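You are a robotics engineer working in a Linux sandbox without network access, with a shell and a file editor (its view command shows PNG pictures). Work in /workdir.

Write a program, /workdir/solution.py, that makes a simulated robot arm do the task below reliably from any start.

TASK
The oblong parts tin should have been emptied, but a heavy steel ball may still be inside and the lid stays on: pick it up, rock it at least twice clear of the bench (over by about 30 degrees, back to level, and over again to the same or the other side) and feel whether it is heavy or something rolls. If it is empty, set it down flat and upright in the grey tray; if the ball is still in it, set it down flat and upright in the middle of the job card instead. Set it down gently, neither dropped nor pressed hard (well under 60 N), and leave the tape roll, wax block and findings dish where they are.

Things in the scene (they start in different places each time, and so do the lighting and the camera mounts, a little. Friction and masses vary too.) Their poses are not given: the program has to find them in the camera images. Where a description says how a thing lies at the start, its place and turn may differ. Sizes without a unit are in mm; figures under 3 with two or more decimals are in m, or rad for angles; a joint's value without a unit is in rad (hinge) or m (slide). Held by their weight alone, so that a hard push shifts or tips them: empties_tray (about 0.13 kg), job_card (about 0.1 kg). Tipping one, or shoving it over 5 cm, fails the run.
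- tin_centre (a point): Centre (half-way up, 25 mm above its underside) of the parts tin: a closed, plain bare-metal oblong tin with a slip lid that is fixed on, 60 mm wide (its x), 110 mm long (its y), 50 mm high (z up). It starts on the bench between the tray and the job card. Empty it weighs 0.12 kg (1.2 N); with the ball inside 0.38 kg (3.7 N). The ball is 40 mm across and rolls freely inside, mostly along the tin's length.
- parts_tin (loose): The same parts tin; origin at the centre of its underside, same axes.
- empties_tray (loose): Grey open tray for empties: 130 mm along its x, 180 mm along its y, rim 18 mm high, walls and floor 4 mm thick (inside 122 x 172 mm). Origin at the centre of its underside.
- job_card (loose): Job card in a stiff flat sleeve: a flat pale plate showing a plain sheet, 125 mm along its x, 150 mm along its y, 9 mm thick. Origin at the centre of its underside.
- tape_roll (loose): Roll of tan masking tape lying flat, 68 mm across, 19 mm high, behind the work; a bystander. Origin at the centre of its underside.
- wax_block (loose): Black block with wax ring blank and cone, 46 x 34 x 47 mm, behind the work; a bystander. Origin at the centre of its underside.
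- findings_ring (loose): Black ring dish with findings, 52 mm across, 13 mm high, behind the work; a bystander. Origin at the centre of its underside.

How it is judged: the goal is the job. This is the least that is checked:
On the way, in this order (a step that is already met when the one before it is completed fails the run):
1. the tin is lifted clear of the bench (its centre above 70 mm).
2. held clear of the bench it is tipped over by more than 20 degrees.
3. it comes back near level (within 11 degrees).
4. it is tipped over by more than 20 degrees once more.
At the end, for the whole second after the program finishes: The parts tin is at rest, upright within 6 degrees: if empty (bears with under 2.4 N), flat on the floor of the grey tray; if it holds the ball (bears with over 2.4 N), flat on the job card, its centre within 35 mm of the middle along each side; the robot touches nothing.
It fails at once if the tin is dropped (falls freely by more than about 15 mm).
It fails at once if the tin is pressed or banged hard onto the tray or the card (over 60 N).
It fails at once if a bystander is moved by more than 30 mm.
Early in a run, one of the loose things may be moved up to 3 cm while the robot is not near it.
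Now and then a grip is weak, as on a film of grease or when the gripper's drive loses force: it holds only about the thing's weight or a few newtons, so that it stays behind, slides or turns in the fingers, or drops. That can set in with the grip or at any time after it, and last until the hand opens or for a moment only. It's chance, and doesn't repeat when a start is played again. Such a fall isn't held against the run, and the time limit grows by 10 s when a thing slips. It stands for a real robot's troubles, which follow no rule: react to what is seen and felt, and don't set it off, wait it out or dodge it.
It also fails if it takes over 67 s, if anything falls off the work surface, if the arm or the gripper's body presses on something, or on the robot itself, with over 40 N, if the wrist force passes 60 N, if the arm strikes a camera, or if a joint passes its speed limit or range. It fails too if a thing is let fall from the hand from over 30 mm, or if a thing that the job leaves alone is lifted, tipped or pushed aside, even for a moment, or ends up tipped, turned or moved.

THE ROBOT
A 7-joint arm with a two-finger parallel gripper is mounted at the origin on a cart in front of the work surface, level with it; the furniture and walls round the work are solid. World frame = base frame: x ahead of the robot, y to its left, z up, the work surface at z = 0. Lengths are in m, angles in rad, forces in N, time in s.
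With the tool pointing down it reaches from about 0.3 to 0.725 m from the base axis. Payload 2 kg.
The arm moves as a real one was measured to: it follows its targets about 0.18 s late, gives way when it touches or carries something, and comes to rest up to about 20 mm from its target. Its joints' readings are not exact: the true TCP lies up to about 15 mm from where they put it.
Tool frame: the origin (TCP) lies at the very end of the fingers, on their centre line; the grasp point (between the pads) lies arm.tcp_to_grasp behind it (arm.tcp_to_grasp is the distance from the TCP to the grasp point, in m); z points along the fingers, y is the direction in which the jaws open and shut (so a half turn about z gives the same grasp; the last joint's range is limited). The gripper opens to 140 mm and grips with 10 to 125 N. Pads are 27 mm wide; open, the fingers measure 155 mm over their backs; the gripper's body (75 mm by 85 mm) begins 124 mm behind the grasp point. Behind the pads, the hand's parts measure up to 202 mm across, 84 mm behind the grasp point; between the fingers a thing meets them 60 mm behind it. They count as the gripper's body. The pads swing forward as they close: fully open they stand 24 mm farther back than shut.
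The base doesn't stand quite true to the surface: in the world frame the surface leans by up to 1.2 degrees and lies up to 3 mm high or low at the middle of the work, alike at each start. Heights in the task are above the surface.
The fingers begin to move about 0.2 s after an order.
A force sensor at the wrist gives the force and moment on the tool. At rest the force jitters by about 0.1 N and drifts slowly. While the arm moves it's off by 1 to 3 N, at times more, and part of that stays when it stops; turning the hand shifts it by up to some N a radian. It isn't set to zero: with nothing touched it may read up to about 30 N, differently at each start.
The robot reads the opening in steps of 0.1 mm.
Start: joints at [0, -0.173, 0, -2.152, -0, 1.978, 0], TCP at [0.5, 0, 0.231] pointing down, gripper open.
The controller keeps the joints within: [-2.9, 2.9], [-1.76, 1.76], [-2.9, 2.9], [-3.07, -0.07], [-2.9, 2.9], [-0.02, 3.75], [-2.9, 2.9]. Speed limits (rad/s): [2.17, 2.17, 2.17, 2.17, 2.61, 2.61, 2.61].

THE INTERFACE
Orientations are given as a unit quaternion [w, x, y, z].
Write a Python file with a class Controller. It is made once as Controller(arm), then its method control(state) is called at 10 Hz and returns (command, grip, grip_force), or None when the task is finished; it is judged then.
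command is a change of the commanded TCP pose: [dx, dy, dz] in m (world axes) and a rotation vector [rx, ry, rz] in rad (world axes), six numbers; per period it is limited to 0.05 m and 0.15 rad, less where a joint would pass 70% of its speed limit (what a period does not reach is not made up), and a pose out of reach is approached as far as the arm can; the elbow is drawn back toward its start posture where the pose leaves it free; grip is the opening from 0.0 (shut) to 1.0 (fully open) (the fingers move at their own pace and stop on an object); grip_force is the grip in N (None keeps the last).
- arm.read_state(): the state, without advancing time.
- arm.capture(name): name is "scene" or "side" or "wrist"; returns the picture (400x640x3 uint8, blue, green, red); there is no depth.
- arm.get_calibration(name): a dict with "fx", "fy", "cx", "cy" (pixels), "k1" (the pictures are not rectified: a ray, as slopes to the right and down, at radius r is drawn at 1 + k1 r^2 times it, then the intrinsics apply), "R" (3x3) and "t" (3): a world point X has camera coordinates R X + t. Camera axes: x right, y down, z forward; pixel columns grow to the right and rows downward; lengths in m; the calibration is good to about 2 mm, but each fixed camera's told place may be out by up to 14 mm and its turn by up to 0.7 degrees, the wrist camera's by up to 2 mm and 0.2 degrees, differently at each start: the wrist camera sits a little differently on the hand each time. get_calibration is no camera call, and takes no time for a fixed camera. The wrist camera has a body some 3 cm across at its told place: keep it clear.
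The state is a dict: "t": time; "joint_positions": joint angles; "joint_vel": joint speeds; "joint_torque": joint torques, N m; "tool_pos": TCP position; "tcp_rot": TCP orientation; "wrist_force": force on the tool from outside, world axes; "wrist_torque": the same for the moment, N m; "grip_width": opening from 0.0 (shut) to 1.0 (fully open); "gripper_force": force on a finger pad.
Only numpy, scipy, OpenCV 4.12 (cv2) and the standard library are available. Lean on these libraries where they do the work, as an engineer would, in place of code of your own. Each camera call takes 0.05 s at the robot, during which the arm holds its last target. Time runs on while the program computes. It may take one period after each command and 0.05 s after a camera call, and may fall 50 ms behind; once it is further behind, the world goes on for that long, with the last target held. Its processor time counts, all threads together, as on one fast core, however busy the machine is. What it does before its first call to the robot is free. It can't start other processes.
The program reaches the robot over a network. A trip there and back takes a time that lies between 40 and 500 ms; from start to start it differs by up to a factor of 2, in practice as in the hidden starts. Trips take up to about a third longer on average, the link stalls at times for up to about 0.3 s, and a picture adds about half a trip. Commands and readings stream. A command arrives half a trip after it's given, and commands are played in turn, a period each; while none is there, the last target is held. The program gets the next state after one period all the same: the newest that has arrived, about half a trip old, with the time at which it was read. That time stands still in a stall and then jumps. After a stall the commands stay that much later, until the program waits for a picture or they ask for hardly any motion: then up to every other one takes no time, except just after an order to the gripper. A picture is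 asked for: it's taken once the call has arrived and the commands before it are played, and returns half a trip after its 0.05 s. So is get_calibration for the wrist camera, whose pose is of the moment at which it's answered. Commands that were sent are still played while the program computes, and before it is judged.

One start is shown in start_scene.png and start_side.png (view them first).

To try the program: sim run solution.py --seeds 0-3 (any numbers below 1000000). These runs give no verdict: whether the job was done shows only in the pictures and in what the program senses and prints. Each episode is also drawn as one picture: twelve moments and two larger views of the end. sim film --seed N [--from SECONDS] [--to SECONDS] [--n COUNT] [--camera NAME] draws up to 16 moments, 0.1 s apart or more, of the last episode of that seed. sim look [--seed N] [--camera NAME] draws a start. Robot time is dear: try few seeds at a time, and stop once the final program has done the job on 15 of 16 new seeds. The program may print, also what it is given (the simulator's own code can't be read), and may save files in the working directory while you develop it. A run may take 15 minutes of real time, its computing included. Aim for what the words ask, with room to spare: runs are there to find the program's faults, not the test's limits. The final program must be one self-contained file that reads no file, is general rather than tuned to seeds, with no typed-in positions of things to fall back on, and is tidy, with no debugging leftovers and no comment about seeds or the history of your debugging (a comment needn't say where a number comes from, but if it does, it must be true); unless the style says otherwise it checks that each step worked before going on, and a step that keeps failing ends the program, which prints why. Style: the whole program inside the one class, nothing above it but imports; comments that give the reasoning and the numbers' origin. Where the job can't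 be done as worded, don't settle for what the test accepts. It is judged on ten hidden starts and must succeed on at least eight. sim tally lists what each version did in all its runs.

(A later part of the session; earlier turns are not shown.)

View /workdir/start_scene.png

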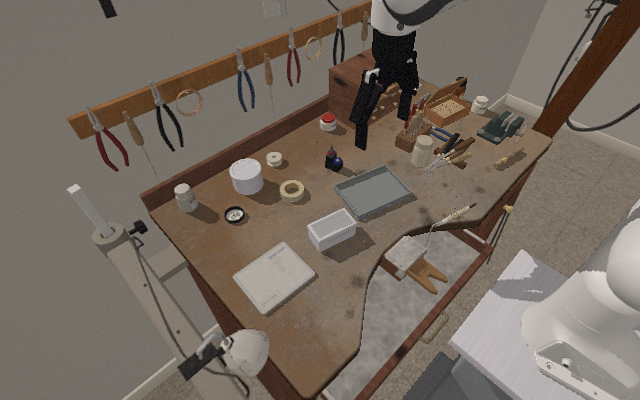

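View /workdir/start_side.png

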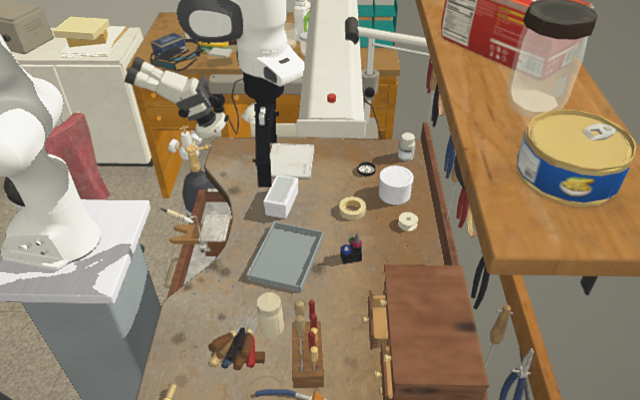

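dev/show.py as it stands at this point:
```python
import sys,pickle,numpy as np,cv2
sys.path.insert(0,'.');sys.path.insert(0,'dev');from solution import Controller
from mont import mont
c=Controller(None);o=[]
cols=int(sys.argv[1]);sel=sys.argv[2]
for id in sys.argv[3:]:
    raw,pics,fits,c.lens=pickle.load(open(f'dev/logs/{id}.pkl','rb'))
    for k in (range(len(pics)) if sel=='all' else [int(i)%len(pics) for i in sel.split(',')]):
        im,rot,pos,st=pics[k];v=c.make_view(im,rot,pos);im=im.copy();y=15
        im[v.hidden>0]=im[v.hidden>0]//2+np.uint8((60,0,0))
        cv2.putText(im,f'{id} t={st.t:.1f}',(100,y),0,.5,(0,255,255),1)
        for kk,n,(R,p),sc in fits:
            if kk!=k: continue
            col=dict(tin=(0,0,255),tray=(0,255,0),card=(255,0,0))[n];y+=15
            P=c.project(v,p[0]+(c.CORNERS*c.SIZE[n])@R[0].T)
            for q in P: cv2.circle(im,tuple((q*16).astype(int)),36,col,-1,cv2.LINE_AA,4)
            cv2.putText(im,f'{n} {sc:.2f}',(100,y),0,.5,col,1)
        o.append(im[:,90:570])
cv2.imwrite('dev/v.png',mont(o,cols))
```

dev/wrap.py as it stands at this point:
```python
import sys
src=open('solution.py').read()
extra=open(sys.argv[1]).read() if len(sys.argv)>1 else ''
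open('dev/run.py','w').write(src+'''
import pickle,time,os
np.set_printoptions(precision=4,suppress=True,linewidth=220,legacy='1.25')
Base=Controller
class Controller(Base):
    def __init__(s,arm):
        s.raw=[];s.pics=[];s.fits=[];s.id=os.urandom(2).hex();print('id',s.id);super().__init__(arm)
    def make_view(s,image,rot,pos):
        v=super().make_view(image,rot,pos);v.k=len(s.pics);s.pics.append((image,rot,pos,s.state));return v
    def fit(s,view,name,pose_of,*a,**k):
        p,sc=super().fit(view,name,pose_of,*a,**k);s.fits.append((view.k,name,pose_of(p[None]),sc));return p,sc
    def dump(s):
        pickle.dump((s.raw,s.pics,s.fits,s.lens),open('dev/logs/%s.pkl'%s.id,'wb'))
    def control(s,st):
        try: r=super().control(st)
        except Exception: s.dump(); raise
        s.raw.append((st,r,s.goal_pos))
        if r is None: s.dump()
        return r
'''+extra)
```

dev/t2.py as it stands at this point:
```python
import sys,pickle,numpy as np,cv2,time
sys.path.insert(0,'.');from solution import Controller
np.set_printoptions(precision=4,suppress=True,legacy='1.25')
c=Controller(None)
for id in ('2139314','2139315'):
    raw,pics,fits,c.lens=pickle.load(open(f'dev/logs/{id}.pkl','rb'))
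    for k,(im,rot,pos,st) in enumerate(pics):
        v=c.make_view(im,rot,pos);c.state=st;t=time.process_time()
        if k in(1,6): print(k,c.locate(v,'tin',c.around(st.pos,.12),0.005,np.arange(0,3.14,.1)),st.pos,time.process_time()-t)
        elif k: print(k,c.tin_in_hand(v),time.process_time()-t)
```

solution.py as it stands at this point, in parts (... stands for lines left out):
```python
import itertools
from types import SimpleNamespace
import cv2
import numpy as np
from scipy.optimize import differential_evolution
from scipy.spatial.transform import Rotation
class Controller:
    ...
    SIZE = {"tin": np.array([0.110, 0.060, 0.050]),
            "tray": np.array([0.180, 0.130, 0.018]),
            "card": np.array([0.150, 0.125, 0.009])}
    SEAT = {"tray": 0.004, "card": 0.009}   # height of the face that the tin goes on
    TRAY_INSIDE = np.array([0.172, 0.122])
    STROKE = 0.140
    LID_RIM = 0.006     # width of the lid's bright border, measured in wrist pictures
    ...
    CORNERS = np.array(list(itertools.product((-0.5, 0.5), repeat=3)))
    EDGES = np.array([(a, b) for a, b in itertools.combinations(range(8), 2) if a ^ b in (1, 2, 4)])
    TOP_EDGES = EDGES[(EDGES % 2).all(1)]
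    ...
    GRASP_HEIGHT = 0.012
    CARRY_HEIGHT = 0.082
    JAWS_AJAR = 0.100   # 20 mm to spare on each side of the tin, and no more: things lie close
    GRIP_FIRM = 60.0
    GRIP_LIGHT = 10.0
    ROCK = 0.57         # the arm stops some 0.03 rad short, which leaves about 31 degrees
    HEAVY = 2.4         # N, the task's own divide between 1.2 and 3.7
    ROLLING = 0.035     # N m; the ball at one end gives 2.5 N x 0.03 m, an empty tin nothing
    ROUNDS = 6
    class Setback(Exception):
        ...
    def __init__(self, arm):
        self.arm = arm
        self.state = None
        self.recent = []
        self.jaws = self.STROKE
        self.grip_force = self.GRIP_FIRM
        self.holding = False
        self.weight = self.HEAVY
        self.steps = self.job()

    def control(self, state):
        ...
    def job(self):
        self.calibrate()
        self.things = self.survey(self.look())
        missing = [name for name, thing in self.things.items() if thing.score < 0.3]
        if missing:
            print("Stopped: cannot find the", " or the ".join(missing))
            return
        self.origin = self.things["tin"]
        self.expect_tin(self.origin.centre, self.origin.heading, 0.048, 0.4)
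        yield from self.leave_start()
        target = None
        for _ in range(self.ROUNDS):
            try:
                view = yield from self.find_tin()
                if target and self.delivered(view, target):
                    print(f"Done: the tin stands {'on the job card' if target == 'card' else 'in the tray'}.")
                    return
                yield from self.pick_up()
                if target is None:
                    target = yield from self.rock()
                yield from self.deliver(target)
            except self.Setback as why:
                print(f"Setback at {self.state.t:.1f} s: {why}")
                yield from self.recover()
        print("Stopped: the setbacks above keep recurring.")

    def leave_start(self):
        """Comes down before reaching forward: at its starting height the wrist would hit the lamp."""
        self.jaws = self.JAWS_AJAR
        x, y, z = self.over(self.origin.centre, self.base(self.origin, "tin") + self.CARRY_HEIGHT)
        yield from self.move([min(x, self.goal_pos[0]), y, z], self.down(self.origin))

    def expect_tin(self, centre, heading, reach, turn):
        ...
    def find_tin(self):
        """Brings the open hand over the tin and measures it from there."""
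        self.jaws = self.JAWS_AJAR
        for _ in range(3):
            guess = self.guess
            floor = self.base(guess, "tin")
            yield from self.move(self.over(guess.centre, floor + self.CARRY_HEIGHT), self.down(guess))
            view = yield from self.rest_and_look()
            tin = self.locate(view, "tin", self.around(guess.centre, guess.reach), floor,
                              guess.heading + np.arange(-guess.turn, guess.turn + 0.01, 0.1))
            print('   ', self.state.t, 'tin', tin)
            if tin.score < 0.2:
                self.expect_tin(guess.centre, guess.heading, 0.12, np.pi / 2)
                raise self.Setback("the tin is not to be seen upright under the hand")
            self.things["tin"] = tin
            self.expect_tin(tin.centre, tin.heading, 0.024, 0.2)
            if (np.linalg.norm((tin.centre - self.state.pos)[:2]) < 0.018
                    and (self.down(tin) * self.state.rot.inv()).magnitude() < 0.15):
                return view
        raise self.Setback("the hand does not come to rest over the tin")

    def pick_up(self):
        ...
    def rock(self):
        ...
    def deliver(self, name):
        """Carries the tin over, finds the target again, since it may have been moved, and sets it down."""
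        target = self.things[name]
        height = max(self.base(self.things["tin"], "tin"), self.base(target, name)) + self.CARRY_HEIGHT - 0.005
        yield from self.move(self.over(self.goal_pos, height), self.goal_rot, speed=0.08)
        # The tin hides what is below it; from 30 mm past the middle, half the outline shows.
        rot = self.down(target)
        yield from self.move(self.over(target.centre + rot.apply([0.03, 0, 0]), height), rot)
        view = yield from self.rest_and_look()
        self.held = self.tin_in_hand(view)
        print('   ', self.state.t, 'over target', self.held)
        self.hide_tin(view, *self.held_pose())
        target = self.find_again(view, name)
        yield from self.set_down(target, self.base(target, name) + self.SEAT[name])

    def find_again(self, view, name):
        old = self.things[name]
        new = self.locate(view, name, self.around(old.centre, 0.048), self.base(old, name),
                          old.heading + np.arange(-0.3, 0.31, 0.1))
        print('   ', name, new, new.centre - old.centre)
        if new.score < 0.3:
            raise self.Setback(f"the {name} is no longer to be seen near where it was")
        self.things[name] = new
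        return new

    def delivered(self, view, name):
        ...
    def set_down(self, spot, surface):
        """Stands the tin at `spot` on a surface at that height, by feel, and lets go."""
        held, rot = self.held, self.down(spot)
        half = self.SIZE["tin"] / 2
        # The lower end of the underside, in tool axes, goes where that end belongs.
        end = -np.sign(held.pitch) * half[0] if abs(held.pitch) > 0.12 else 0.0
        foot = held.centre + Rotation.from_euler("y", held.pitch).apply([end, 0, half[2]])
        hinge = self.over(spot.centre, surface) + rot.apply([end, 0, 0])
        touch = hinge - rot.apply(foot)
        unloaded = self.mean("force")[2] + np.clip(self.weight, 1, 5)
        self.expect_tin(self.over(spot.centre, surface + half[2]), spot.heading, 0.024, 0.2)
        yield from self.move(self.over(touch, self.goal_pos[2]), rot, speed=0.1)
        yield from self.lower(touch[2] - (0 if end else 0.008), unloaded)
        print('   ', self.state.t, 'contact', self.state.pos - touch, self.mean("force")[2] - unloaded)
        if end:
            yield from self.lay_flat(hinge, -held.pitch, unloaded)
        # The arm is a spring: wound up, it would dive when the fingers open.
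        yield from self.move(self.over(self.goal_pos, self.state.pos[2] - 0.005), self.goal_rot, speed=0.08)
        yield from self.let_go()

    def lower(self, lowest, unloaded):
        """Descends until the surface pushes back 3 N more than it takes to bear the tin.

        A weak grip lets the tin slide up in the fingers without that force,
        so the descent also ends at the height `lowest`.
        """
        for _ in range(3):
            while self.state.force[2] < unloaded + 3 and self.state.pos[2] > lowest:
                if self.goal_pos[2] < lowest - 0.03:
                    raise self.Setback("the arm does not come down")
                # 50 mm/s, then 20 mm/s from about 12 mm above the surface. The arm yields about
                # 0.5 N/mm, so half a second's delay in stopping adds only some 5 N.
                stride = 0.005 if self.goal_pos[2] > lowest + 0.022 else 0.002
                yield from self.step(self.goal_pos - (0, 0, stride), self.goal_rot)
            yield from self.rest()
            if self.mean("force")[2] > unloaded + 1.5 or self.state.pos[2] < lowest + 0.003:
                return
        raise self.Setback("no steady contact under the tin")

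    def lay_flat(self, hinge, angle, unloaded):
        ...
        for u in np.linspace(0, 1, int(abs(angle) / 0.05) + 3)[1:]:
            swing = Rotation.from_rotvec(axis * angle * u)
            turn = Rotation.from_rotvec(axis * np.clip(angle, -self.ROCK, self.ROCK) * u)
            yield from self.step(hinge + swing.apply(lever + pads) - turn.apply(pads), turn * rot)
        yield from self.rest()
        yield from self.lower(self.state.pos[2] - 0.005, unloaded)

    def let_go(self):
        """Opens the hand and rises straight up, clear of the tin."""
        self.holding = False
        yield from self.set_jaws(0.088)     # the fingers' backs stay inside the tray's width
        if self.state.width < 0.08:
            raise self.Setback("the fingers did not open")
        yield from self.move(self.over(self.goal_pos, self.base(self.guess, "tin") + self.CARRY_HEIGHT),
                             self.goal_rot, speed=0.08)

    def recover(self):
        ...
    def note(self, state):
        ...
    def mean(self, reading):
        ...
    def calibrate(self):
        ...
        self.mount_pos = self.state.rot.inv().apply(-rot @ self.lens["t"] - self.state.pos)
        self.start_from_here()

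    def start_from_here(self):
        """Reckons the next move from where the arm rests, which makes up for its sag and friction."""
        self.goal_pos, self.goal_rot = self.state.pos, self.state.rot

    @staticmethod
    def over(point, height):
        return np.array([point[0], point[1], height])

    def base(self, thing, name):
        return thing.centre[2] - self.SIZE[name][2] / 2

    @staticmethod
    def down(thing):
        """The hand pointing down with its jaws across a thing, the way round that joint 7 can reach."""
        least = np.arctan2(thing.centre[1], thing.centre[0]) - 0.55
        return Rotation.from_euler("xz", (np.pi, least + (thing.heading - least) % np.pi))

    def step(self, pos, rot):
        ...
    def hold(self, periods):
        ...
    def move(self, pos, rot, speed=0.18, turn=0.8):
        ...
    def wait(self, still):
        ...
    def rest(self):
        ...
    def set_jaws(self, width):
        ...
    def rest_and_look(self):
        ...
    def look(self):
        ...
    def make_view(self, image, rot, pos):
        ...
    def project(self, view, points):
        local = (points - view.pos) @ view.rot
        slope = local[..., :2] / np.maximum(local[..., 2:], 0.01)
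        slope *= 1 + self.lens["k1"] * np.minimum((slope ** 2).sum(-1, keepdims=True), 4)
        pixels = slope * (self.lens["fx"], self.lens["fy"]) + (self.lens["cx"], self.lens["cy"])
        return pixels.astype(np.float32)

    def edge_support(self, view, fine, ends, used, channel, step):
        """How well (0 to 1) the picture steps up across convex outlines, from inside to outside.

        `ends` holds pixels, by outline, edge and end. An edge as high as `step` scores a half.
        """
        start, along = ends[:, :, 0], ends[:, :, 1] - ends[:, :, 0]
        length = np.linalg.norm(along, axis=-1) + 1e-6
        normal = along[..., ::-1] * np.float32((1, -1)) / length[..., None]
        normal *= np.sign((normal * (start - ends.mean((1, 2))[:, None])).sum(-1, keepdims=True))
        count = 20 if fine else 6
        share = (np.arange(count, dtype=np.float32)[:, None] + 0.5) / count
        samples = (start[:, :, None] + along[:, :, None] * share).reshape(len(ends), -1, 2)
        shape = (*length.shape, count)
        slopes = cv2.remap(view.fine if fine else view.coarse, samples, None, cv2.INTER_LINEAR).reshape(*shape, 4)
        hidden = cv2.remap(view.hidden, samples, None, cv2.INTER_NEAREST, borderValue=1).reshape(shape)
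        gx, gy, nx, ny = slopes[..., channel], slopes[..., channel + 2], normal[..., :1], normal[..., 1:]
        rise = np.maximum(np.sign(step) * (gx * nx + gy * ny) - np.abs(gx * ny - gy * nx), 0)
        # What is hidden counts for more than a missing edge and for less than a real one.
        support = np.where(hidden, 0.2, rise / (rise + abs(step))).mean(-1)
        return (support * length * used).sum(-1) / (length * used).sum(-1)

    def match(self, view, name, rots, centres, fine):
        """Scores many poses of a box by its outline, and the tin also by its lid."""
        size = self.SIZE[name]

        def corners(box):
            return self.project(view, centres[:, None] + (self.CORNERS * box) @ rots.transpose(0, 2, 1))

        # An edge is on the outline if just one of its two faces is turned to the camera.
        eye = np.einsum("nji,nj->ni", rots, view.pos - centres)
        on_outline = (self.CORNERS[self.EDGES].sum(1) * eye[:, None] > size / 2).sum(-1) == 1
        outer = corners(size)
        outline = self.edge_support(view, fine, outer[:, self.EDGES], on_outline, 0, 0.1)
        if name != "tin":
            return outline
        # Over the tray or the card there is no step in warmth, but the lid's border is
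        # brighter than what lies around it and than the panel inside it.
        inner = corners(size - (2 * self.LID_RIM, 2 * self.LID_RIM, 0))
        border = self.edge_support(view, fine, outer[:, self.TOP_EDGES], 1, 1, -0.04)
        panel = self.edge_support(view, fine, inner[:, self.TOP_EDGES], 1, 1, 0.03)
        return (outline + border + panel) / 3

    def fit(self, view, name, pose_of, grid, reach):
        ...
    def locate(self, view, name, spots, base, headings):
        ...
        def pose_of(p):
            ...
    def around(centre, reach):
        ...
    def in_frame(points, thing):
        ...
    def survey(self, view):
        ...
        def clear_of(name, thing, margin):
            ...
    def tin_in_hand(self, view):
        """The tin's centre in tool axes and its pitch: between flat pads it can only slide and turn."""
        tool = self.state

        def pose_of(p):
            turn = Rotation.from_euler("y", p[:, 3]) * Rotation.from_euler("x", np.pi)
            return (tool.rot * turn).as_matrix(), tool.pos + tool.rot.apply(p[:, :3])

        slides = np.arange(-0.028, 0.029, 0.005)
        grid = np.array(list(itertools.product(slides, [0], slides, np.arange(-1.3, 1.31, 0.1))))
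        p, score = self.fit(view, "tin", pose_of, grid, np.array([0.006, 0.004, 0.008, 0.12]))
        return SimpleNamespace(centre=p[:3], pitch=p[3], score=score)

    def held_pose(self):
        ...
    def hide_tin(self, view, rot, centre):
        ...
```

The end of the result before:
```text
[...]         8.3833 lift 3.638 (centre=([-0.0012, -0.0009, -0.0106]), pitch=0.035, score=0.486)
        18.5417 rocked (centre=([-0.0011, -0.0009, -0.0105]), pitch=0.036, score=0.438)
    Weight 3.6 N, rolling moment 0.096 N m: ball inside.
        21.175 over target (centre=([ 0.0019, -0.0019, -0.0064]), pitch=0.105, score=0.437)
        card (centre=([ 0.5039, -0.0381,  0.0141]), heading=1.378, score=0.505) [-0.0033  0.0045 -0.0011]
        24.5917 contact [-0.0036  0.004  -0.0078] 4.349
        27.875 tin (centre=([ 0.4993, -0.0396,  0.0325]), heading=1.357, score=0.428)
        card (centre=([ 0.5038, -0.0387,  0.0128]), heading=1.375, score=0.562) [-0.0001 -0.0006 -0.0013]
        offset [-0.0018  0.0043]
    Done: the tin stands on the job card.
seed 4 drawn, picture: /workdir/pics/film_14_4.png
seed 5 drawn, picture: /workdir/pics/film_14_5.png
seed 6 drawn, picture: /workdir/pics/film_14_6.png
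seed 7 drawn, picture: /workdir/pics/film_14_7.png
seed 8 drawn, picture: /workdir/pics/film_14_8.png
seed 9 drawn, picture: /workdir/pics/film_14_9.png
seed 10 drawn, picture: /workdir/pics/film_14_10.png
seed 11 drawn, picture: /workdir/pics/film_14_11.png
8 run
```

```bash
cd /workdir; python3 dev/show.py 4 -2,-1 7bc0 9d8e 3fd3 8f4b 17d1 9d93 4655 e99f
```

View /workdir/dev/v.png

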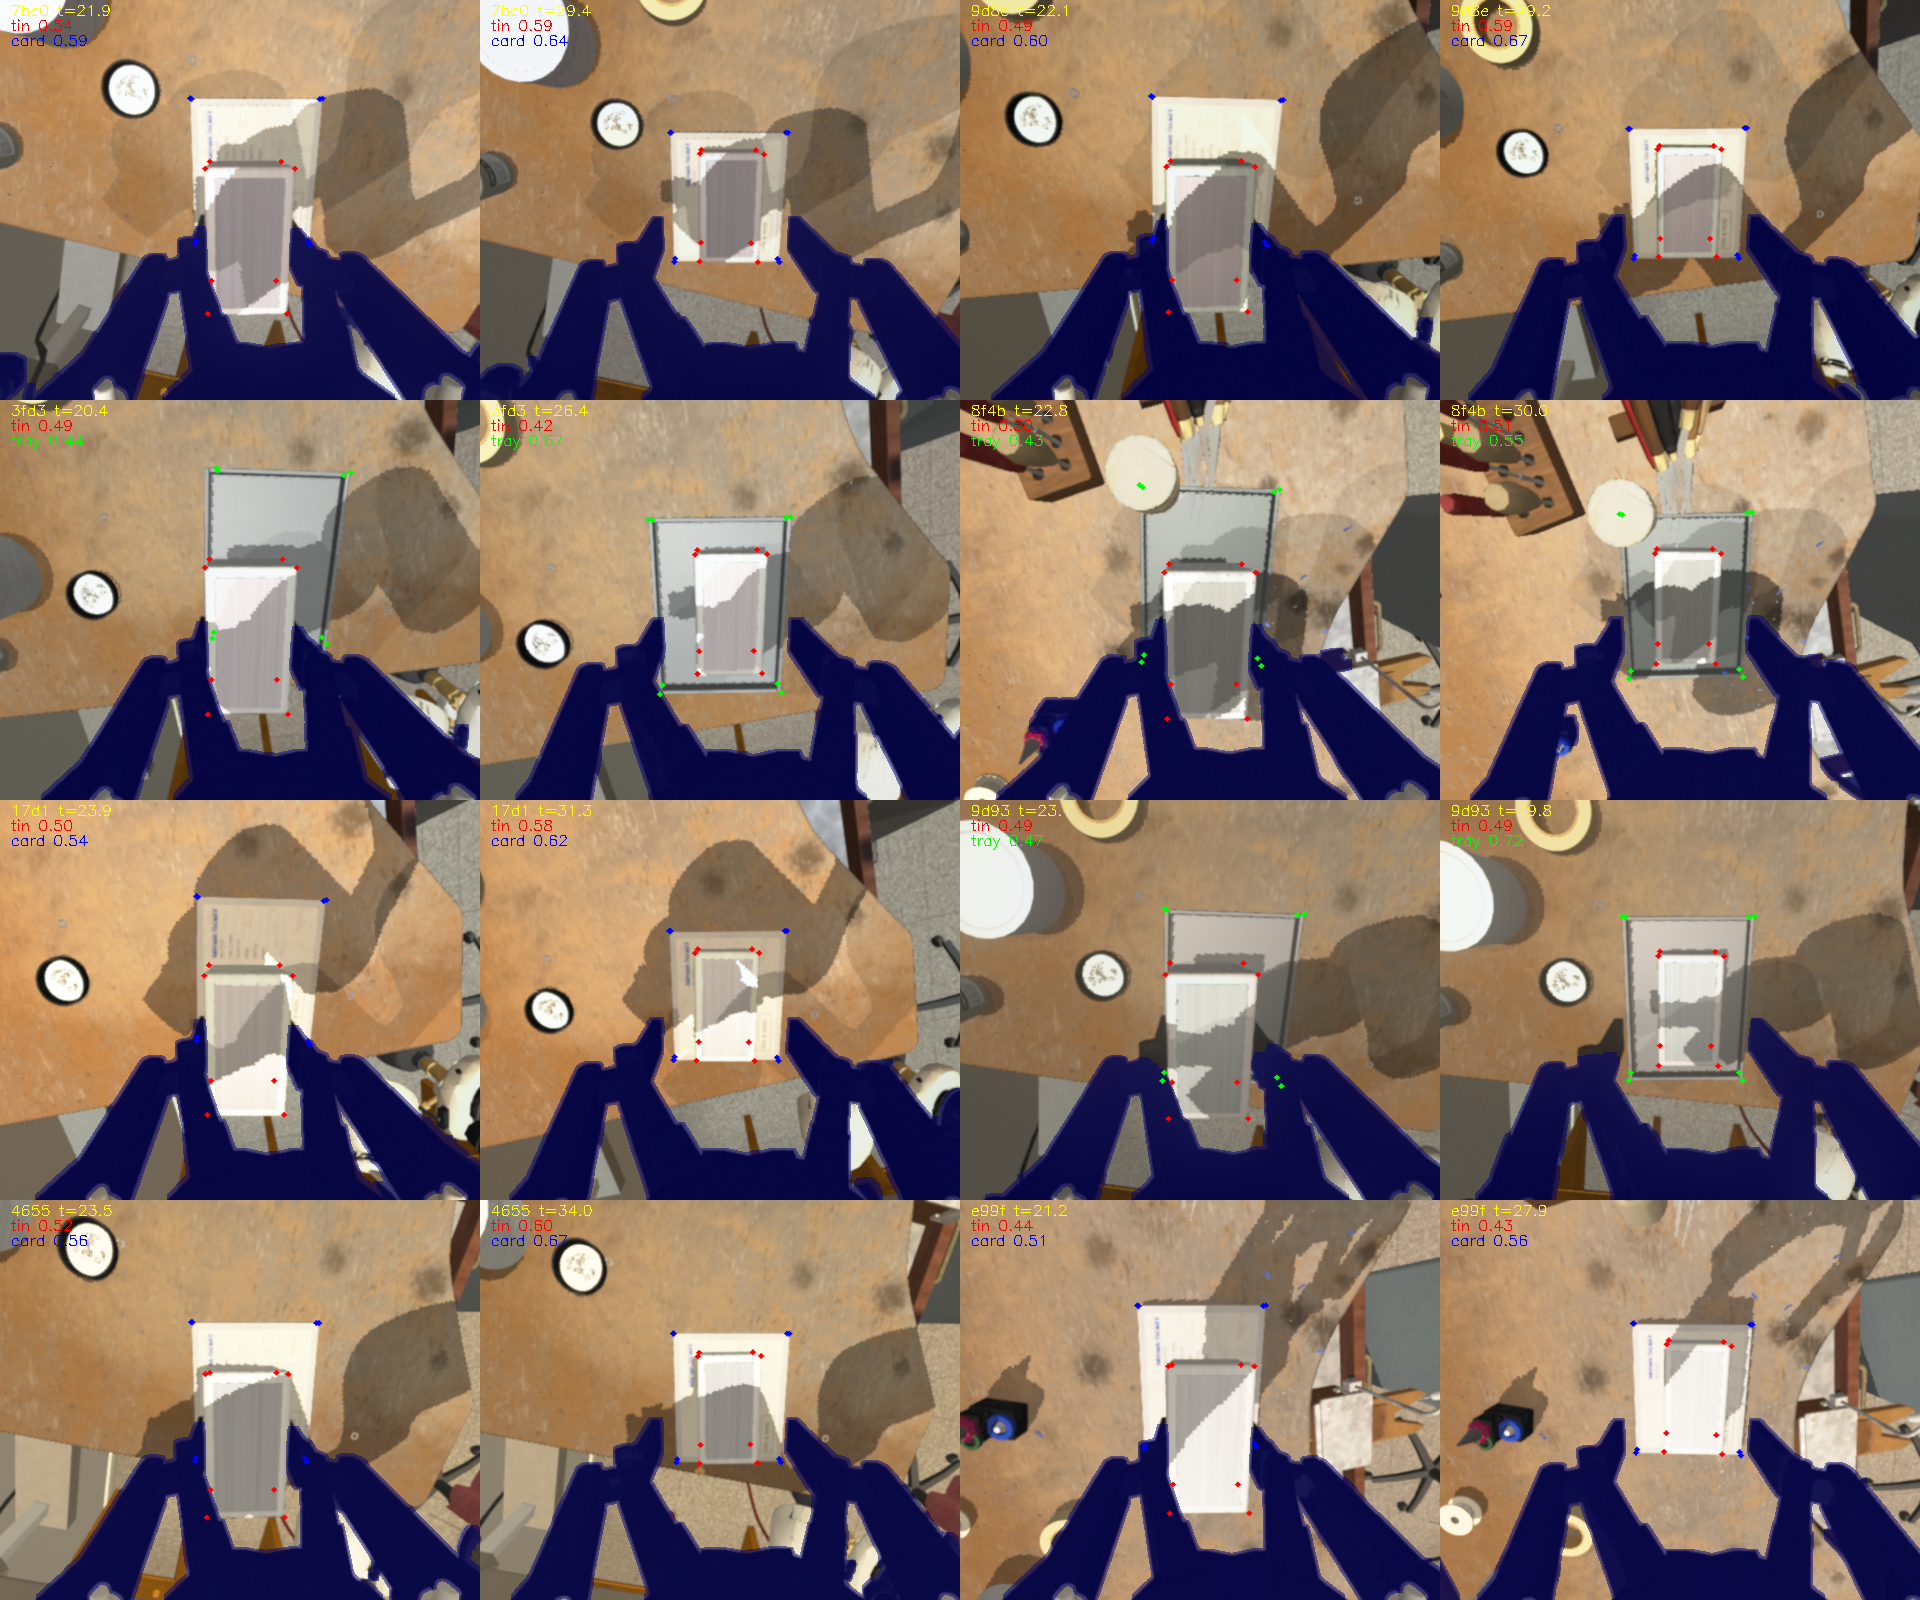

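```bash
cd /workdir; python3 - <<'E'
s=open('solution.py').read()
a=s.index('    def fit(');b=s.index('    @staticmethod\n    def around')
s=s[:a]+'''    def fit(self, view, name, pose_of, grid, reach, tries):
        """Searches a grid of parameters, then refines its best few peaks, each within `reach`."""
        rough = np.concatenate([self.match(view, name, *pose_of(part), False)
                                for part in np.array_split(grid, len(grid) // 2000 + 1)])
        results = []
        for _ in range(tries):
            peak = grid[rough.argmax()]
            rough[(np.abs(grid - peak) < reach).all(1)] = 0
            results.append(differential_evolution(
                lambda p: -self.match(view, name, *pose_of(p.T), True), np.c_[peak - reach, peak + reach], x0=peak,
                popsize=10, maxiter=25, tol=0, polish=False, vectorized=True, updating="deferred", rng=0))
        best = min(results, key=lambda result: result.fun)
        return best.x, -best.fun

    def locate(self, view, name, spots, base, headings, rise=0.022, tries=1):
        """Fits an upright box near one of `spots`; its apparent size tells how far, up to `rise`, off `base` it is."""
        height = base + self.SIZE[name][2] / 2

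        def pose_of(p):
            centres = np.c_[p[:, :2], np.full(len(p), height)]
            ray = view.pos - centres
            return Rotation.from_euler("z", p[:, 2]).as_matrix(), centres + ray * p[:, 3:] / ray[:, 2:]

        grid = np.array([(x, y, heading, 0) for x, y in spots for heading in headings])
        p, score = self.fit(view, name, pose_of, grid, np.array([0.009, 0.009, 0.12, rise]), tries)
        return SimpleNamespace(centre=pose_of(p[None])[1][0], heading=p[2], score=score)

'''+s[b:]
s=s.replace("np.array([0.006, 0.004, 0.008, 0.12]))","np.array([0.006, 0.004, 0.008, 0.12]), 3)")
open('solution.py','w').write(s)
E
cat > dev/t2.py <<'E'
import sys,pickle,numpy as np,cv2,time
from scipy.spatial.transform import Rotation as Rot
np.set_printoptions(precision=1,suppress=True,legacy='1.25',linewidth=200)
src=open('solution.py').read()
V={'base':[],
 'unsigned':[("np.sign(step) * (gx * nx + gy * ny) -","(np.maximum(-(gx * nx + gy * ny),0.5*(gx * nx + gy * ny)) if step<0 else gx * nx + gy * ny) -")],
 'sig1.6':[("2.2","1.6")],
 'both':[("2.2","1.6"),("np.sign(step) * (gx * nx + gy * ny) -","(np.abs(gx * nx + gy * ny) if step<0 else gx * nx + gy * ny) -")],
 'hi':[("1, -0.04)","1, -0.1)"),("np.sign(step) * (gx * nx + gy * ny) -","(np.abs(gx * nx + gy * ny) if step<0 else gx * nx + gy * ny) -")],
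}
for name,reps in V.items():
  s=src
  for a,b in reps: assert a in s; s=s.replace(a,b)
  ns={};exec(s,ns);c=ns['Controller'](None);print(name)
  for id in '2139314 2139315 7bc0 9d8e 3fd3 8f4b 17d1 9d93 4655 e99f'.split():
    raw,pics,fits,c.lens=pickle.load(open(f'dev/logs/{id}.pkl','rb'))
    def V_(k): im,rot,pos,st=pics[k];c.state=st;return c.make_view(im,rot,pos)
    h0=c.tin_in_hand(V_(-3));v=V_(-2);h=c.tin_in_hand(v);c.held=h0
    R,p=c.held_pose();s0=c.match(v,'tin',(R*Rot.from_euler('x',np.pi)).as_matrix()[None],p[None],True)[0]
    c.hide_tin(v,R,p)
    f=[f for f in fits if f[1]!='tin'][-1];n=f[1];R=f[2][0][0];pp=f[2][1][0];hd=np.arctan2(R[1,0],R[0,0])
    fl=[f for f in fits if f[0]==1][0][2][1][0][2]-.025
    t=c.locate(v,n,c.around(pp+(.02,.02,0),.048),fl,hd+np.arange(-.27,.31,.1),.012,3)
    v=V_(-1);w=c.locate(v,'tin',c.around(pp+.002,.12),0.008,np.arange(0,3.14,.1),.015,4)
    w2=c.locate(v,'tin',c.around(pp+.002,.024),0.008,hd+np.arange(-.2,.21,.1),.015,3)
    print(id,(h.centre-h0.centre)*1e3,'%.2f sc %.2f vs %.2f |'%(h.pitch-h0.pitch,h.score,s0),n,(t.centre-pp)*1e3,'%.2f |'%t.score,(w.centre-pp)*1e3,'%.2f'%w.score,(w2.centre-pp)*1e3,'%.2f'%w2.score)
E
OMP_NUM_THREADS=1 python3 dev/t2.py
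```

```text
base
2139314 [ 0.6 -0.9  0.7] -0.00 sc 0.46 vs 0.45 | card [ 0.1 -0.2 -2.3] 0.40 | [-0.7  3.8 21.2] 0.46 [-0.8  3.7 21.5] 0.46
2139315 [ 4.9 -0.6  8. ] 0.11 sc 0.39 vs 0.36 | tray [ 0.1 -0.1  0.3] 0.42 | [ 1.5  3.4 11.3] 0.44 [ 1.5  3.5 11.3] 0.44
7bc0 [ 0.7 -0.1  0.8] 0.02 sc 0.54 vs 0.53 | card [ 0.1 -0.3  1.1] 0.59 | [ 0.6 -1.  21.2] 0.59 [ 0.6 -1.  21.4] 0.59
9d8e [ 1.8 -0.5  3.7] 0.03 sc 0.49 vs 0.45 | card [-0.4  0.5  0.6] 0.60 | [ 0.5 -1.1 18.5] 0.59 [ 0.5 -1.2 18.7] 0.59
3fd3 [ 0.   0.3 -1.4] 0.00 sc 0.49 vs 0.47 | tray [ 0.1 -0.6  1.4] 0.56 | [-8.6 -3.3 13.9] 0.42 [-8.6 -3.3 14.1] 0.42
8f4b [ 2.4 -0.8  4.1] 0.05 sc 0.50 vs 0.49 | tray [0.1 1.  1.3] 0.43 | [ 1.3  1.  14.8] 0.51 [ 1.3  1.  14.6] 0.51
17d1 [ 0.4 -0.2  1.5] 0.01 sc 0.50 vs 0.49 | card [-0.7  0.9  0.4] 0.54 | [ 2.4 -1.  21.5] 0.58 [ 2.4 -1.  21.4] 0.58
9d93 [-0.6  0.1 -1.6] -0.01 sc 0.49 vs 0.49 | tray [-0.1  0.1  1.5] 0.47 | [-0.9  0.9 14.1] 0.49 [-0.8  0.9 14.2] 0.49
4655 [0.1 0.6 0.3] 0.01 sc 0.52 vs 0.51 | card [ 0.7 -0.6  1.6] 0.56 | [ 4.   1.6 20.7] 0.60 [ 4.   1.6 21. ] 0.60
e99f [ 2.8 -0.9  4.3] 0.06 sc 0.44 vs 0.42 | card [-0.1  0.4  2.4] 0.50 | [-4.7 -1.4 20.6] 0.43 [-4.6 -0.9 19.8] 0.43
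unsigned
2139314 [ 0.3 -0.9  0.1] -0.01 sc 0.46 vs 0.45 | card [ 0.1 -0.2 -2.3] 0.40 | [-0.8  3.7 21.5] 0.48 [-0.8  3.6 21.6] 0.48
2139315 [ 0.8 -0.1  1. ] -0.00 sc 0.40 vs 0.40 | tray [ 0.1 -0.1  0.3] 0.42 | [ 1.5  3.4 11.4] 0.44 [ 1.5  3.3 11.6] 0.44
7bc0 [ 1.2 -0.3  1.9] 0.03 sc 0.54 vs 0.53 | card [ 0.1 -0.3  1.1] 0.59 | [ 0.6 -1.  21.1] 0.61 [ 0.6 -1.  21.3] 0.61
9d8e [ 1.6 -0.4  3. ] 0.03 sc 0.49 vs 0.46 | card [-0.4  0.5  0.6] 0.60 | [ 0.5 -1.2 18.8] 0.59 [ 0.8 -1.7 20.4] 0.59
3fd3 [0.1 0.  1.6] 0.00 sc 0.49 vs 0.46 | tray [ 0.  -0.6  1.3] 0.56 | [-8.6 -3.3 14.2] 0.42 [-8.7 -3.4 14. ] 0.42
8f4b [ 1.3 -0.5  2.9] 0.03 sc 0.51 vs 0.50 | tray [0.1 1.  1.3] 0.43 | [ 1.3  1.1 14.5] 0.53 [ 1.4  1.1 14.4] 0.53
17d1 [ 0.6 -0.2  1.6] 0.01 sc 0.51 vs 0.49 | card [-0.7  0.9  0.4] 0.54 | [ 2.5 -0.9 20.9] 0.58 [ 2.5 -0.9 20.9] 0.58
9d93 [-0.6  0.1 -1.4] -0.01 sc 0.49 vs 0.49 | tray [0.8 0.2 4. ] 0.47 | [-0.7  0.8 14.6] 0.50 [-0.8  0.8 14.6] 0.50
4655 [0.2 0.5 0.3] 0.00 sc 0.53 vs 0.51 | card [ 0.7 -0.6  1.6] 0.56 | [ 4.1  1.5 20.8] 0.60 [ 4.1  1.6 20.9] 0.60
e99f [0.4 0.2 0.3] 0.01 sc 0.45 vs 0.45 | card [-0.1  0.4  2.4] 0.50 | [-4.1 -1.6 21.4] 0.45 [-4.  -1.5 21.1] 0.45
sig1.6
2139314 [ 0.6 -0.9  0.7] -0.00 sc 0.46 vs 0.45 | card [ 0.1 -0.2 -2.3] 0.40 | [-0.8  3.7 21.7] 0.46 [-0.8  3.8 21.4] 0.46
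2139315 [ 4.9 -0.6  8. ] 0.11 sc 0.39 vs 0.36 | tray [0.2 0.  0.5] 0.42 | [ 1.5  3.4 11.3] 0.44 [ 1.5  3.5 11.3] 0.44
7bc0 [ 0.7 -0.1  0.8] 0.02 sc 0.54 vs 0.53 | card [ 0.1 -0.3  1.1] 0.59 | [ 0.6 -1.  21.2] 0.59 [ 0.6 -1.  21.4] 0.59
9d8e [ 1.8 -0.5  3.7] 0.03 sc 0.49 vs 0.45 | card [-0.4  0.5  0.6] 0.60 | [ 0.5 -1.1 18.5] 0.59 [ 0.5 -1.2 18.7] 0.59
3fd3 [ 0.3  0.2 -0.9] 0.00 sc 0.49 vs 0.47 | tray [ 0.1 -0.6  1.3] 0.56 | [-8.6 -3.3 13.9] 0.42 [-8.6 -3.3 14.1] 0.42
8f4b [ 1.4 -0.5  3.1] 0.03 sc 0.50 vs 0.49 | tray [0.1 1.2 1.7] 0.43 | [ 1.3  1.  14.8] 0.51 [ 1.3  1.  14.6] 0.51
17d1 [ 0.6 -0.1  1.2] 0.01 sc 0.50 vs 0.49 | card [-0.7  0.9  0.4] 0.54 | [ 2.4 -1.  21.5] 0.58 [ 2.4 -1.  21.4] 0.58
9d93 [-0.6  0.1 -1.6] -0.01 sc 0.49 vs 0.49 | tray [0.8 0.2 4. ] 0.47 | [-0.9  0.9 14.1] 0.49 [-0.8  0.9 14.2] 0.49
4655 [0.3 0.5 0.5] 0.01 sc 0.52 vs 0.51 | card [ 0.7 -0.6  1.6] 0.56 | [ 4.   1.6 20.7] 0.60 [ 4.   1.6 21. ] 0.60
e99f [ 2.8 -0.9  4.3] 0.06 sc 0.44 vs 0.42 | card [-0.1  0.6  2.2] 0.50 | [-4.7 -1.4 20.6] 0.43 [-4.6 -0.9 19.8] 0.43
both
2139314 [ 0.4 -0.9  0.6] -0.01 sc 0.47 vs 0.46 | card [ 0.1 -0.2 -2.3] 0.40 | [-0.8  3.8 21.4] 0.49 [-0.8  3.8 21.4] 0.49
2139315 [ 0.8 -0.1  0.9] 0.00 sc 0.41 vs 0.41 | tray [0.2 0.  0.5] 0.42 | [ 1.5  3.3 11.7] 0.44 [ 1.5  3.4 11.5] 0.44
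7bc0 [1.1 0.  1.3] 0.02 sc 0.54 vs 0.53 | card [ 0.1 -0.3  1.1] 0.59 | [ 0.7 -1.5 22.2] 0.62 [ 0.7 -1.4 22.1] 0.62
9d8e [ 0.7 -0.6  1.8] 0.01 sc 0.50 vs 0.47 | card [-0.4  0.5  0.6] 0.60 | [ 1.1 -2.8 22.9] 0.59 [ 1.2 -2.1 22.1] 0.59
3fd3 [-0.2  0.1  0.9] -0.01 sc 0.49 vs 0.47 | tray [ 0.1 -0.7  1.4] 0.56 | [-8.2 -3.9 16.5] 0.42 [-8.2 -3.8 15.8] 0.42
8f4b [ 1.  -0.3  1.9] 0.02 sc 0.51 vs 0.50 | tray [0.1 1.2 1.7] 0.43 | [ 1.4  1.1 14.4] 0.54 [ 1.4  1.2 14.3] 0.54
17d1 [0.6 0.2 1.5] 0.01 sc 0.51 vs 0.49 | card [-0.7  0.9  0.4] 0.54 | [ 2.5 -0.9 20.9] 0.58 [ 2.4 -0.9 20.9] 0.58
9d93 [-0.6  0.1 -1.4] -0.01 sc 0.50 vs 0.49 | tray [0.8 0.2 4. ] 0.47 | [-0.7  0.7 14.9] 0.51 [-0.7  0.8 14.7] 0.51
4655 [0.2 0.6 0.2] 0.01 sc 0.53 vs 0.52 | card [ 0.7 -0.6  1.6] 0.56 | [ 4.   1.6 20.6] 0.60 [ 4.1  1.5 20.9] 0.60
e99f [ 0.6 -0.   0.7] 0.01 sc 0.46 vs 0.46 | card [-0.1  0.6  2.2] 0.50 | [-4.1 -1.6 21.3] 0.45 [-4.1 -1.7 21.6] 0.45
hi
2139314 [ 0.5 -0.8  0.6] 0.01 sc 0.43 vs 0.42 | card [ 0.1 -0.2 -2.3] 0.40 | [-0.7  3.6 21.9] 0.43 [-0.7  3.8 21.7] 0.43
2139315 [ 0.5 -0.   0.6] 0.01 sc 0.38 vs 0.38 | tray [ 0.1 -0.1  0.3] 0.42 | [ 1.5  3.4 11.6] 0.39 [ 1.5  3.3 11.8] 0.39
7bc0 [ 1.2 -0.3  3. ] 0.01 sc 0.51 vs 0.50 | card [ 0.1 -0.3  0.9] 0.59 | [ 0.6 -1.5 22.2] 0.56 [ 0.6 -1.5 22.1] 0.56
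9d8e [ 0.7 -0.8  2. ] 0.01 sc 0.46 vs 0.44 | card [-0.4  0.5  0.6] 0.60 | [ 1.  -2.8 22.4] 0.54 [ 1.  -2.8 22.7] 0.54
3fd3 [ 0.  -0.   1.2] -0.01 sc 0.46 vs 0.44 | tray [ 0.  -0.5  1.3] 0.56 | [ 6.3 34.2 24. ] 0.38 [-8.2 -3.9 16.6] 0.38
8f4b [ 0.9 -0.4  2.1] 0.01 sc 0.48 vs 0.48 | tray [0.1 1.  1.3] 0.43 | [ 1.3  0.7 14.8] 0.49 [ 1.3  0.7 15. ] 0.49
17d1 [0.6 0.3 1.4] 0.00 sc 0.47 vs 0.46 | card [-0.7  0.9  0.4] 0.54 | [ 2.4 -1.  21.5] 0.53 [ 2.4 -1.1 21.8] 0.53
9d93 [-0.5  0.2 -1.3] -0.01 sc 0.46 vs 0.46 | tray [0.8 0.2 4. ] 0.47 | [-0.7  0.8 14.7] 0.46 [-0.7  0.7 14.6] 0.46
4655 [0.2 0.5 0.3] 0.00 sc 0.50 vs 0.48 | card [ 0.7 -0.6  1.6] 0.56 | [ 4.1  1.5 21.2] 0.54 [ 4.1  1.5 21.2] 0.54
e99f [ 0.3 -0.1  0.2] 0.01 sc 0.43 vs 0.42 | card [-0.1  0.4  2.4] 0.50 | [-4.  -1.7 21.9] 0.40 [-4.  -1.8 22.1] 0.40
```

```bash
cd /workdir; python3 - <<'E'
s=open('solution.py').read()
def rep(a,b):
    global s
    assert s.count(a)==1,a
    s=s.replace(a,b)
rep('''channel, step):
        """How well (0 to 1) the picture steps up across convex outlines, from inside to outside.

        `ends` holds pixels, by outline, edge and end. An edge as high as `step` scores a half.
''','''channel, step, up=1.0, down=0.0):
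        """How well (0 to 1) the picture shows an edge along each of many convex outlines.

        `ends` holds pixels, by outline, edge and end. An edge as high as `step` scores a half;
        `up` and `down` weigh a rise and a fall from inside to outside.
''')
rep('''        rise = np.maximum(np.sign(step) * (gx * nx + gy * ny) - np.abs(gx * ny - gy * nx), 0)
''','''        across, astray = gx * nx + gy * ny, np.abs(gx * ny - gy * nx)
        edge = np.maximum(np.maximum(up * across, -down * across) - astray, 0)
''')
rep("rise / (rise + abs(step))","edge / (edge + step)")
rep("1, 1, -0.04)","1, 1, 0.04, up=0.5, down=1.0)")
rep("brighter than what lies around it and than the panel inside it.","brighter than the panel inside it and, unless in shadow, than what lies around it.")
rep("guess.turn + 0.01, 0.1))","guess.turn + 0.01, 0.1), tries=3)")
rep('''        new = self.locate(view, name, self.around(old.centre, 0.048), self.base(old, name),
                          old.heading + np.arange(-0.3, 0.31, 0.1))''','''        # The bench's height is known best from the close look at the tin, and its lean is small.
        new = self.locate(view, name, self.around(old.centre, 0.054), self.base(self.origin, "tin"),
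                          old.heading + np.arange(-0.3, 0.31, 0.1), rise=0.012, tries=3)''')
rep('''                view = yield from self.find_tin()
''','''                view = yield from self.find_tin()
                self.origin = self.origin or self.things["tin"]
''')
rep('''        self.origin = self.things["tin"]
        self.expect_tin(self.origin.centre, self.origin.heading, 0.048, 0.4)
''','''        self.expect_tin(self.things["tin"].centre, self.things["tin"].heading, 0.048, 0.4)
''')
rep('''self.over(self.origin.centre, self.base(self.origin, "tin") + self.CARRY_HEIGHT)
        yield from self.move([min(x, self.goal_pos[0]), y, z], self.down(self.origin))''','''self.over(self.guess.centre, self.base(self.guess, "tin") + self.CARRY_HEIGHT)
        yield from self.move([min(x, self.goal_pos[0]), y, z], self.down(self.guess))''')
rep('''        self.holding = False
        self.weight''','''        self.holding = False
        self.origin = None      # where the tin was first picked up
        self.weight''')
rep('''height = max(self.base(self.things["tin"], "tin"), self.base(target, name)) + self.CARRY_HEIGHT - 0.005''','''height = self.base(self.origin, "tin") + self.CARRY_HEIGHT''')
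rep('''touch[2] - (0 if end else 0.008), unloaded)''','''touch[2], unloaded)''')
rep('''            yield from self.lay_flat(hinge, -held.pitch, unloaded)''','''            yield from self.lay_flat(hinge, touch - hinge, -held.pitch, unloaded)''')
a=s.index('    def lower(');b=s.index('    def let_go(')
s=s[:a]+'''    def lower(self, expected, unloaded):
        """Descends until the surface pushes back 3 N more than it takes to bear the tin.

        A weak grip lets the tin slide up in the fingers without that force, so the descent
        also ends 12 mm below the `expected` height, just before the fingertips would touch.
        """
        lowest = expected - 0.012
        for _ in range(3):
            while self.state.force[2] < unloaded + 3 and self.state.pos[2] > lowest:
                if self.goal_pos[2] < lowest - 0.03:
                    break
                # 50 mm/s, then 20 mm/s for the last 12 mm. The arm yields about 2 mm to a newton,
                # so half a second's delay in stopping adds only some 5 N.
                stride = 0.005 if self.goal_pos[2] > expected + 0.012 else 0.002
                yield from self.step(self.goal_pos - (0, 0, stride), self.goal_rot)
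            yield from self.rest()
            if self.mean("force")[2] > unloaded + 1.5 or self.state.pos[2] < lowest + 0.003:
                return
        raise self.Setback("no steady contact under the tin")

    def lay_flat(self, hinge, lever, angle, unloaded):
        """Swings a tin that has turned in the fingers down about the end it stands on.

        `lever` leads from that end to the TCP. The hand turns along, at most as far as
        in rocking; under a light grip the pads slip for the rest.
        """
        self.grip_force = self.GRIP_LIGHT
        rot = self.goal_rot
        pads, axis = rot.apply([0, 0, -self.arm.tcp_to_grasp]), rot.apply([0, 1, 0])
        pressed = self.goal_pos - (hinge + lever)
        for u in np.linspace(0, 1, int(abs(angle) / 0.05) + 3)[1:]:
            swing = Rotation.from_rotvec(axis * angle * u)
            turn = Rotation.from_rotvec(axis * np.clip(angle, -self.ROCK, self.ROCK) * u)
            pos = hinge + swing.apply(lever + pads) - turn.apply(pads)
            yield from self.step(pos + pressed * (1 - u / 2), turn * rot)
        yield from self.rest()
        yield from self.lower(pos[2], unloaded)

'''+s[b:]
open('solution.py','w').write(s)
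E
cat > dev/t3.py <<'E'
import sys,pickle,numpy as np,cv2,time
from scipy.spatial.transform import Rotation as Rot
np.set_printoptions(precision=2,suppress=True,legacy='1.25',linewidth=200)
src=open('solution.py').read()
o="(outline + border + panel) / 3"
for name,r in (('base',o),('p2',"(outline + border + 2*panel) / 4"),('geo',"np.sqrt((outline + border)/2*(0.8*panel+0.2*outline))")):
  ns={};exec(src.replace(o,r),ns);c=ns['Controller'](None);print(name);res=[]
  for id in '2139314 2139315 7bc0 9d8e 3fd3 8f4b 17d1 9d93 4655 e99f'.split():
    raw,pics,fits,c.lens=pickle.load(open(f'dev/logs/{id}.pkl','rb'))
    def V_(k): im,rot,pos,st=pics[k];c.state=st;return c.make_view(im,rot,pos)
    h0=c.tin_in_hand(V_(-3));r=[h0.pitch,h0.centre[2]*100]
    for k in (-1,1):
      v=V_(k);pp=c.state.pos;sp=c.around(pp,.12)
      w=c.locate(v,'tin',sp,0.008,np.arange(0,3.14,.1),tries=3)
      w2=c.locate(v,'tin',sp[np.linalg.norm(sp-w.centre[:2],axis=1)>.024],0.008,np.arange(0,3.14,.1),tries=3)
      r+=[np.linalg.norm((w.centre-pp)[:2]),w.score,w2.score]
    res.append(r)
  print(np.array(res))
E
OMP_NUM_THREADS=1 python3 dev/t3.py
```

```text
base
[[ 0.02 -1.29  0.01  0.48  0.34  0.01  0.67  0.35]
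 [ 0.02 -1.24  0.01  0.44  0.34  0.01  0.63  0.28]
 [ 0.01 -1.09  0.01  0.61  0.39  0.    0.74  0.43]
 [ 0.   -1.18  0.01  0.59  0.43  0.    0.73  0.44]
 [ 0.   -1.49  0.01  0.42  0.4   0.    0.69  0.46]
 [-0.   -1.57  0.01  0.53  0.32  0.    0.69  0.43]
 [-0.02 -0.77  0.    0.58  0.4   0.    0.73  0.37]
 [-0.01 -1.29  0.01  0.5   0.46  0.    0.66  0.34]
 [ 0.03 -0.85  0.01  0.6   0.4   0.01  0.74  0.44]
 [ 0.03 -1.04  0.01  0.45  0.35  0.    0.65  0.35]]
p2
[[ 0.01 -1.23  0.01  0.5   0.3   0.01  0.66  0.3 ]
 [ 0.03 -1.18  0.04  0.37  0.32  0.01  0.58  0.28]
 [ 0.01 -1.1   0.01  0.67  0.46  0.    0.75  0.44]
 [ 0.01 -1.17  0.01  0.61  0.37  0.    0.71  0.44]
 [-0.   -1.49  0.01  0.45  0.43  0.    0.66  0.47]
 [ 0.   -1.55  0.    0.58  0.37  0.    0.7   0.41]
 [-0.01 -0.78  0.    0.57  0.29  0.    0.71  0.36]
 [-0.02 -1.32  0.01  0.53  0.46  0.    0.64  0.36]
 [ 0.04 -0.85  0.01  0.62  0.46  0.01  0.73  0.43]
 [ 0.04 -1.05  0.01  0.42  0.29  0.    0.59  0.39]]
geo
[[ 0.02 -1.24  0.01  0.47  0.27  0.01  0.66  0.34]
 [ 0.03 -1.19  0.04  0.34  0.3   0.01  0.59  0.27]
 [ 0.01 -1.09  0.01  0.61  0.33  0.    0.74  0.42]
 [ 0.01 -1.13  0.01  0.58  0.34  0.    0.71  0.43]
 [-0.   -1.49  0.03  0.4   0.39  0.    0.67  0.46]
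 [-0.   -1.59  0.01  0.5   0.33  0.    0.68  0.43]
 [-0.02 -0.82  0.    0.56  0.27  0.    0.71  0.36]
 [-0.01 -1.29  0.01  0.47  0.45  0.    0.63  0.34]
 [ 0.04 -0.84  0.01  0.59  0.39  0.01  0.73  0.43]
 [ 0.04 -1.04  0.01  0.41  0.3   0.    0.59  0.36]]
```

```bash
cd /workdir; cat > dev/fault.py <<'E'
Logged=Controller
class Controller(Logged):
    t_hold=None;done=False;T=@T@;W=@W@;D=@D@
    def control(s,st):
        r=super().control(st)
        if s.holding and s.t_hold is None: s.t_hold=st['t']
        if r is not None and s.t_hold and not s.done and st['t']>s.t_hold+s.T:
            if s.jaws>0 or st['t']>s.t_hold+s.T+s.D: s.done=True;print('fault over',st['t'])
            else: return r[0],s.W/.14,r[2]
        return r
E
cat > dev/go.sh <<'E'
sim run dev/run.py --seeds $1 | sed 's/namespace//g; s/array//g; s/\(\.[0-9]\{3\}\)[0-9]\{3,\}/\1/g'
E
f(){ sed "s/@T@/$1/;s/@W@/$2/;s/@D@/$3/" dev/fault.py > dev/f.py; python3 dev/wrap.py dev/f.py; sh dev/go.sh $4; }
f 3.2 0.0599 100 4; f 3.6 0.075 0.4 5
```

```text
seed 4: ran (31.42 s, 1.54 s of it while the program computed)
  peaks (forces smoothed over 0.04 s; joint_speed as a share of its limit): {'wrist_N': 11.18, 'joint_speed': 0.51}
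  printed:
    id 7cd9
        4.275 tin (centre=([0.529 , 0.15  , 0.0248]), heading=1.136, score=0.747)
        miss [0.0005 0.0004 0.0014]
        8.875 lift 3.839 (centre=([-0.0002, -0.    , -0.0121]), pitch=0.010, score=0.576)
        19.125 rocked (centre=([ 0.0007, -0.0009, -0.0102]), pitch=0.013, score=0.562)
    Weight 3.8 N, rolling moment 0.088 N m: ball inside.
        21.9167 over target (centre=([ 0.0033, -0.0007, -0.0072]), pitch=0.083, score=0.555)
        card (centre=([0.5924, 0.3191, 0.0076]), heading=1.817, score=0.585) [-0.011  -0.0033  0.0179]
        26.2583 contact [-0.0009  0.0002 -0.0098] 7.256
    fault over 26.6583
        29.85 tin (centre=([0.5944, 0.3148, 0.0294]), heading=1.817, score=0.572)
        card (centre=([0.5926, 0.3198, 0.009 ]), heading=1.829, score=0.679) [0.0002 0.0007 0.0014]
        offset [-0.0054 -0.0005]
    Done: the tin stands on the job card.
seed 4 drawn, picture: /workdir/pics/film_15_4.png
1 run
seed 5: ran (42.73 s, 2.22 s of it while the program computed)
  peaks (forces smoothed over 0.04 s; joint_speed as a share of its limit): {'wrist_N': 10.89, 'joint_speed': 0.66}
  printed:
    id dfe7
        4.525 tin (centre=([0.5161, 0.1309, 0.0261]), heading=1.350, score=0.725)
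        miss [0.0026 0.0022 0.0004]
        9.025 lift 3.667 (centre=([-0.0016, -0.0007, -0.0114]), pitch=-0.008, score=0.561)
    fault over 11.375
    Setback at 11.9 s: the tin slipped out of the fingers
        15.25 tin (centre=([0.5093, 0.124 , 0.026 ]), heading=1.472, score=0.732)
        miss [-0.0034 -0.0011  0.0029]
        20.375 lift 3.475 (centre=([ 0.0039, -0.0009, -0.0084]), pitch=0.030, score=0.536)
        30.4 rocked (centre=([ 0.0039, -0.0009, -0.0089]), pitch=0.030, score=0.561)
    Weight 3.5 N, rolling moment 0.084 N m: ball inside.
        33.3167 over target (centre=([ 0.0047, -0.0007, -0.0069]), pitch=0.039, score=0.498)
        card (centre=([0.5509, 0.3241, 0.0081]), heading=1.422, score=0.601) [-0.0087 -0.0002  0.0122]
        37.4417 contact [-0.0009 -0.0003 -0.0081] 7.585
        41.15 tin (centre=([0.551 , 0.3213, 0.03  ]), heading=1.399, score=0.565)
        card (centre=([0.5515, 0.3239, 0.0082]), heading=1.416, score=0.665) [ 0.0006 -0.0003  0.    ]
        offset [-0.0026  0.0001]
    Done: the tin stands on the job card.
seed 5 drawn, picture: /workdir/pics/film_16_5.png
1 run
```

```bash
cd /workdir; python3 -c "
import pickle
raw=pickle.load(open('dev/logs/7cd9.pkl','rb'))[0]
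for st,r,g in raw[45:260:8]: print('%.1f %.4f %.1f'%(st['t'],st['grip_width']*.14,st['gripper_force']),end=' | ')
"; f(){ sed "s/@T@/$1/;s/@W@/$2/;s/@D@/$3/" dev/fault.py > dev/f.py; python3 dev/wrap.py dev/f.py; sh dev/go.sh $4; }
f 3.2 0.06005 100 4
```

```text
6.2 0.0999 0.0 | 7.0 0.0584 63.8 | 7.8 0.0584 63.9 | 9.1 0.0584 63.8 | 9.9 0.0584 63.8 | 10.7 0.0584 63.8 | 11.5 0.0600 20.7 | 12.3 0.0600 20.7 | 13.1 0.0600 20.7 | 13.9 0.0600 20.7 | 14.7 0.0600 20.7 | 15.6 0.0600 20.0 | 16.3 0.0600 19.9 | 17.1 0.0600 19.9 | 17.9 0.0600 19.9 | 18.7 0.0600 19.9 | 20.0 0.0600 19.9 | 20.9 0.0600 20.0 | 22.3 0.0600 20.0 | 23.1 0.0600 20.0 | 23.9 0.0600 20.0 | 24.6 0.0600 19.9 | 25.5 0.0600 20.7 | 26.3 0.0600 20.5 | 27.1 0.0600 19.9 | 27.9 0.0880 0.0 | 28.7 0.0880 0.0 | seed 4: ran (31.44 s, 1.57 s of it while the program computed)
  peaks (forces smoothed over 0.04 s; joint_speed as a share of its limit): {'wrist_N': 11.16, 'joint_speed': 0.51}
  printed:
    id 6598
        4.5167 tin (centre=([0.529 , 0.1501, 0.0249]), heading=1.137, score=0.745)
        miss [0.0004 0.0005 0.0015]
        9.1333 lift 3.794 (centre=([-0.0002, -0.    , -0.0116]), pitch=0.009, score=0.578)
        19.15 rocked (centre=([ 0.0005, -0.0005, -0.0111]), pitch=0.014, score=0.561)
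    Weight 3.8 N, rolling moment 0.079 N m: ball inside.
        21.925 over target (centre=([ 0.0025, -0.0006, -0.0074]), pitch=0.068, score=0.562)
        card (centre=([0.5924, 0.3194, 0.0076]), heading=1.817, score=0.585) [-0.0109 -0.003   0.0179]
        26.275 contact [-0.0006  0.0002 -0.0098] 7.434
    fault over 26.675
        29.8583 tin (centre=([0.5943, 0.3161, 0.0306]), heading=1.819, score=0.597)
        card (centre=([0.5927, 0.3193, 0.0069]), heading=1.819, score=0.638) [ 0.0003 -0.0001 -0.0007]
        offset [-0.0035 -0.0008]
    Done: the tin stands on the job card.
seed 4 drawn, picture: /workdir/pics/film_17_4.png
1 run
```

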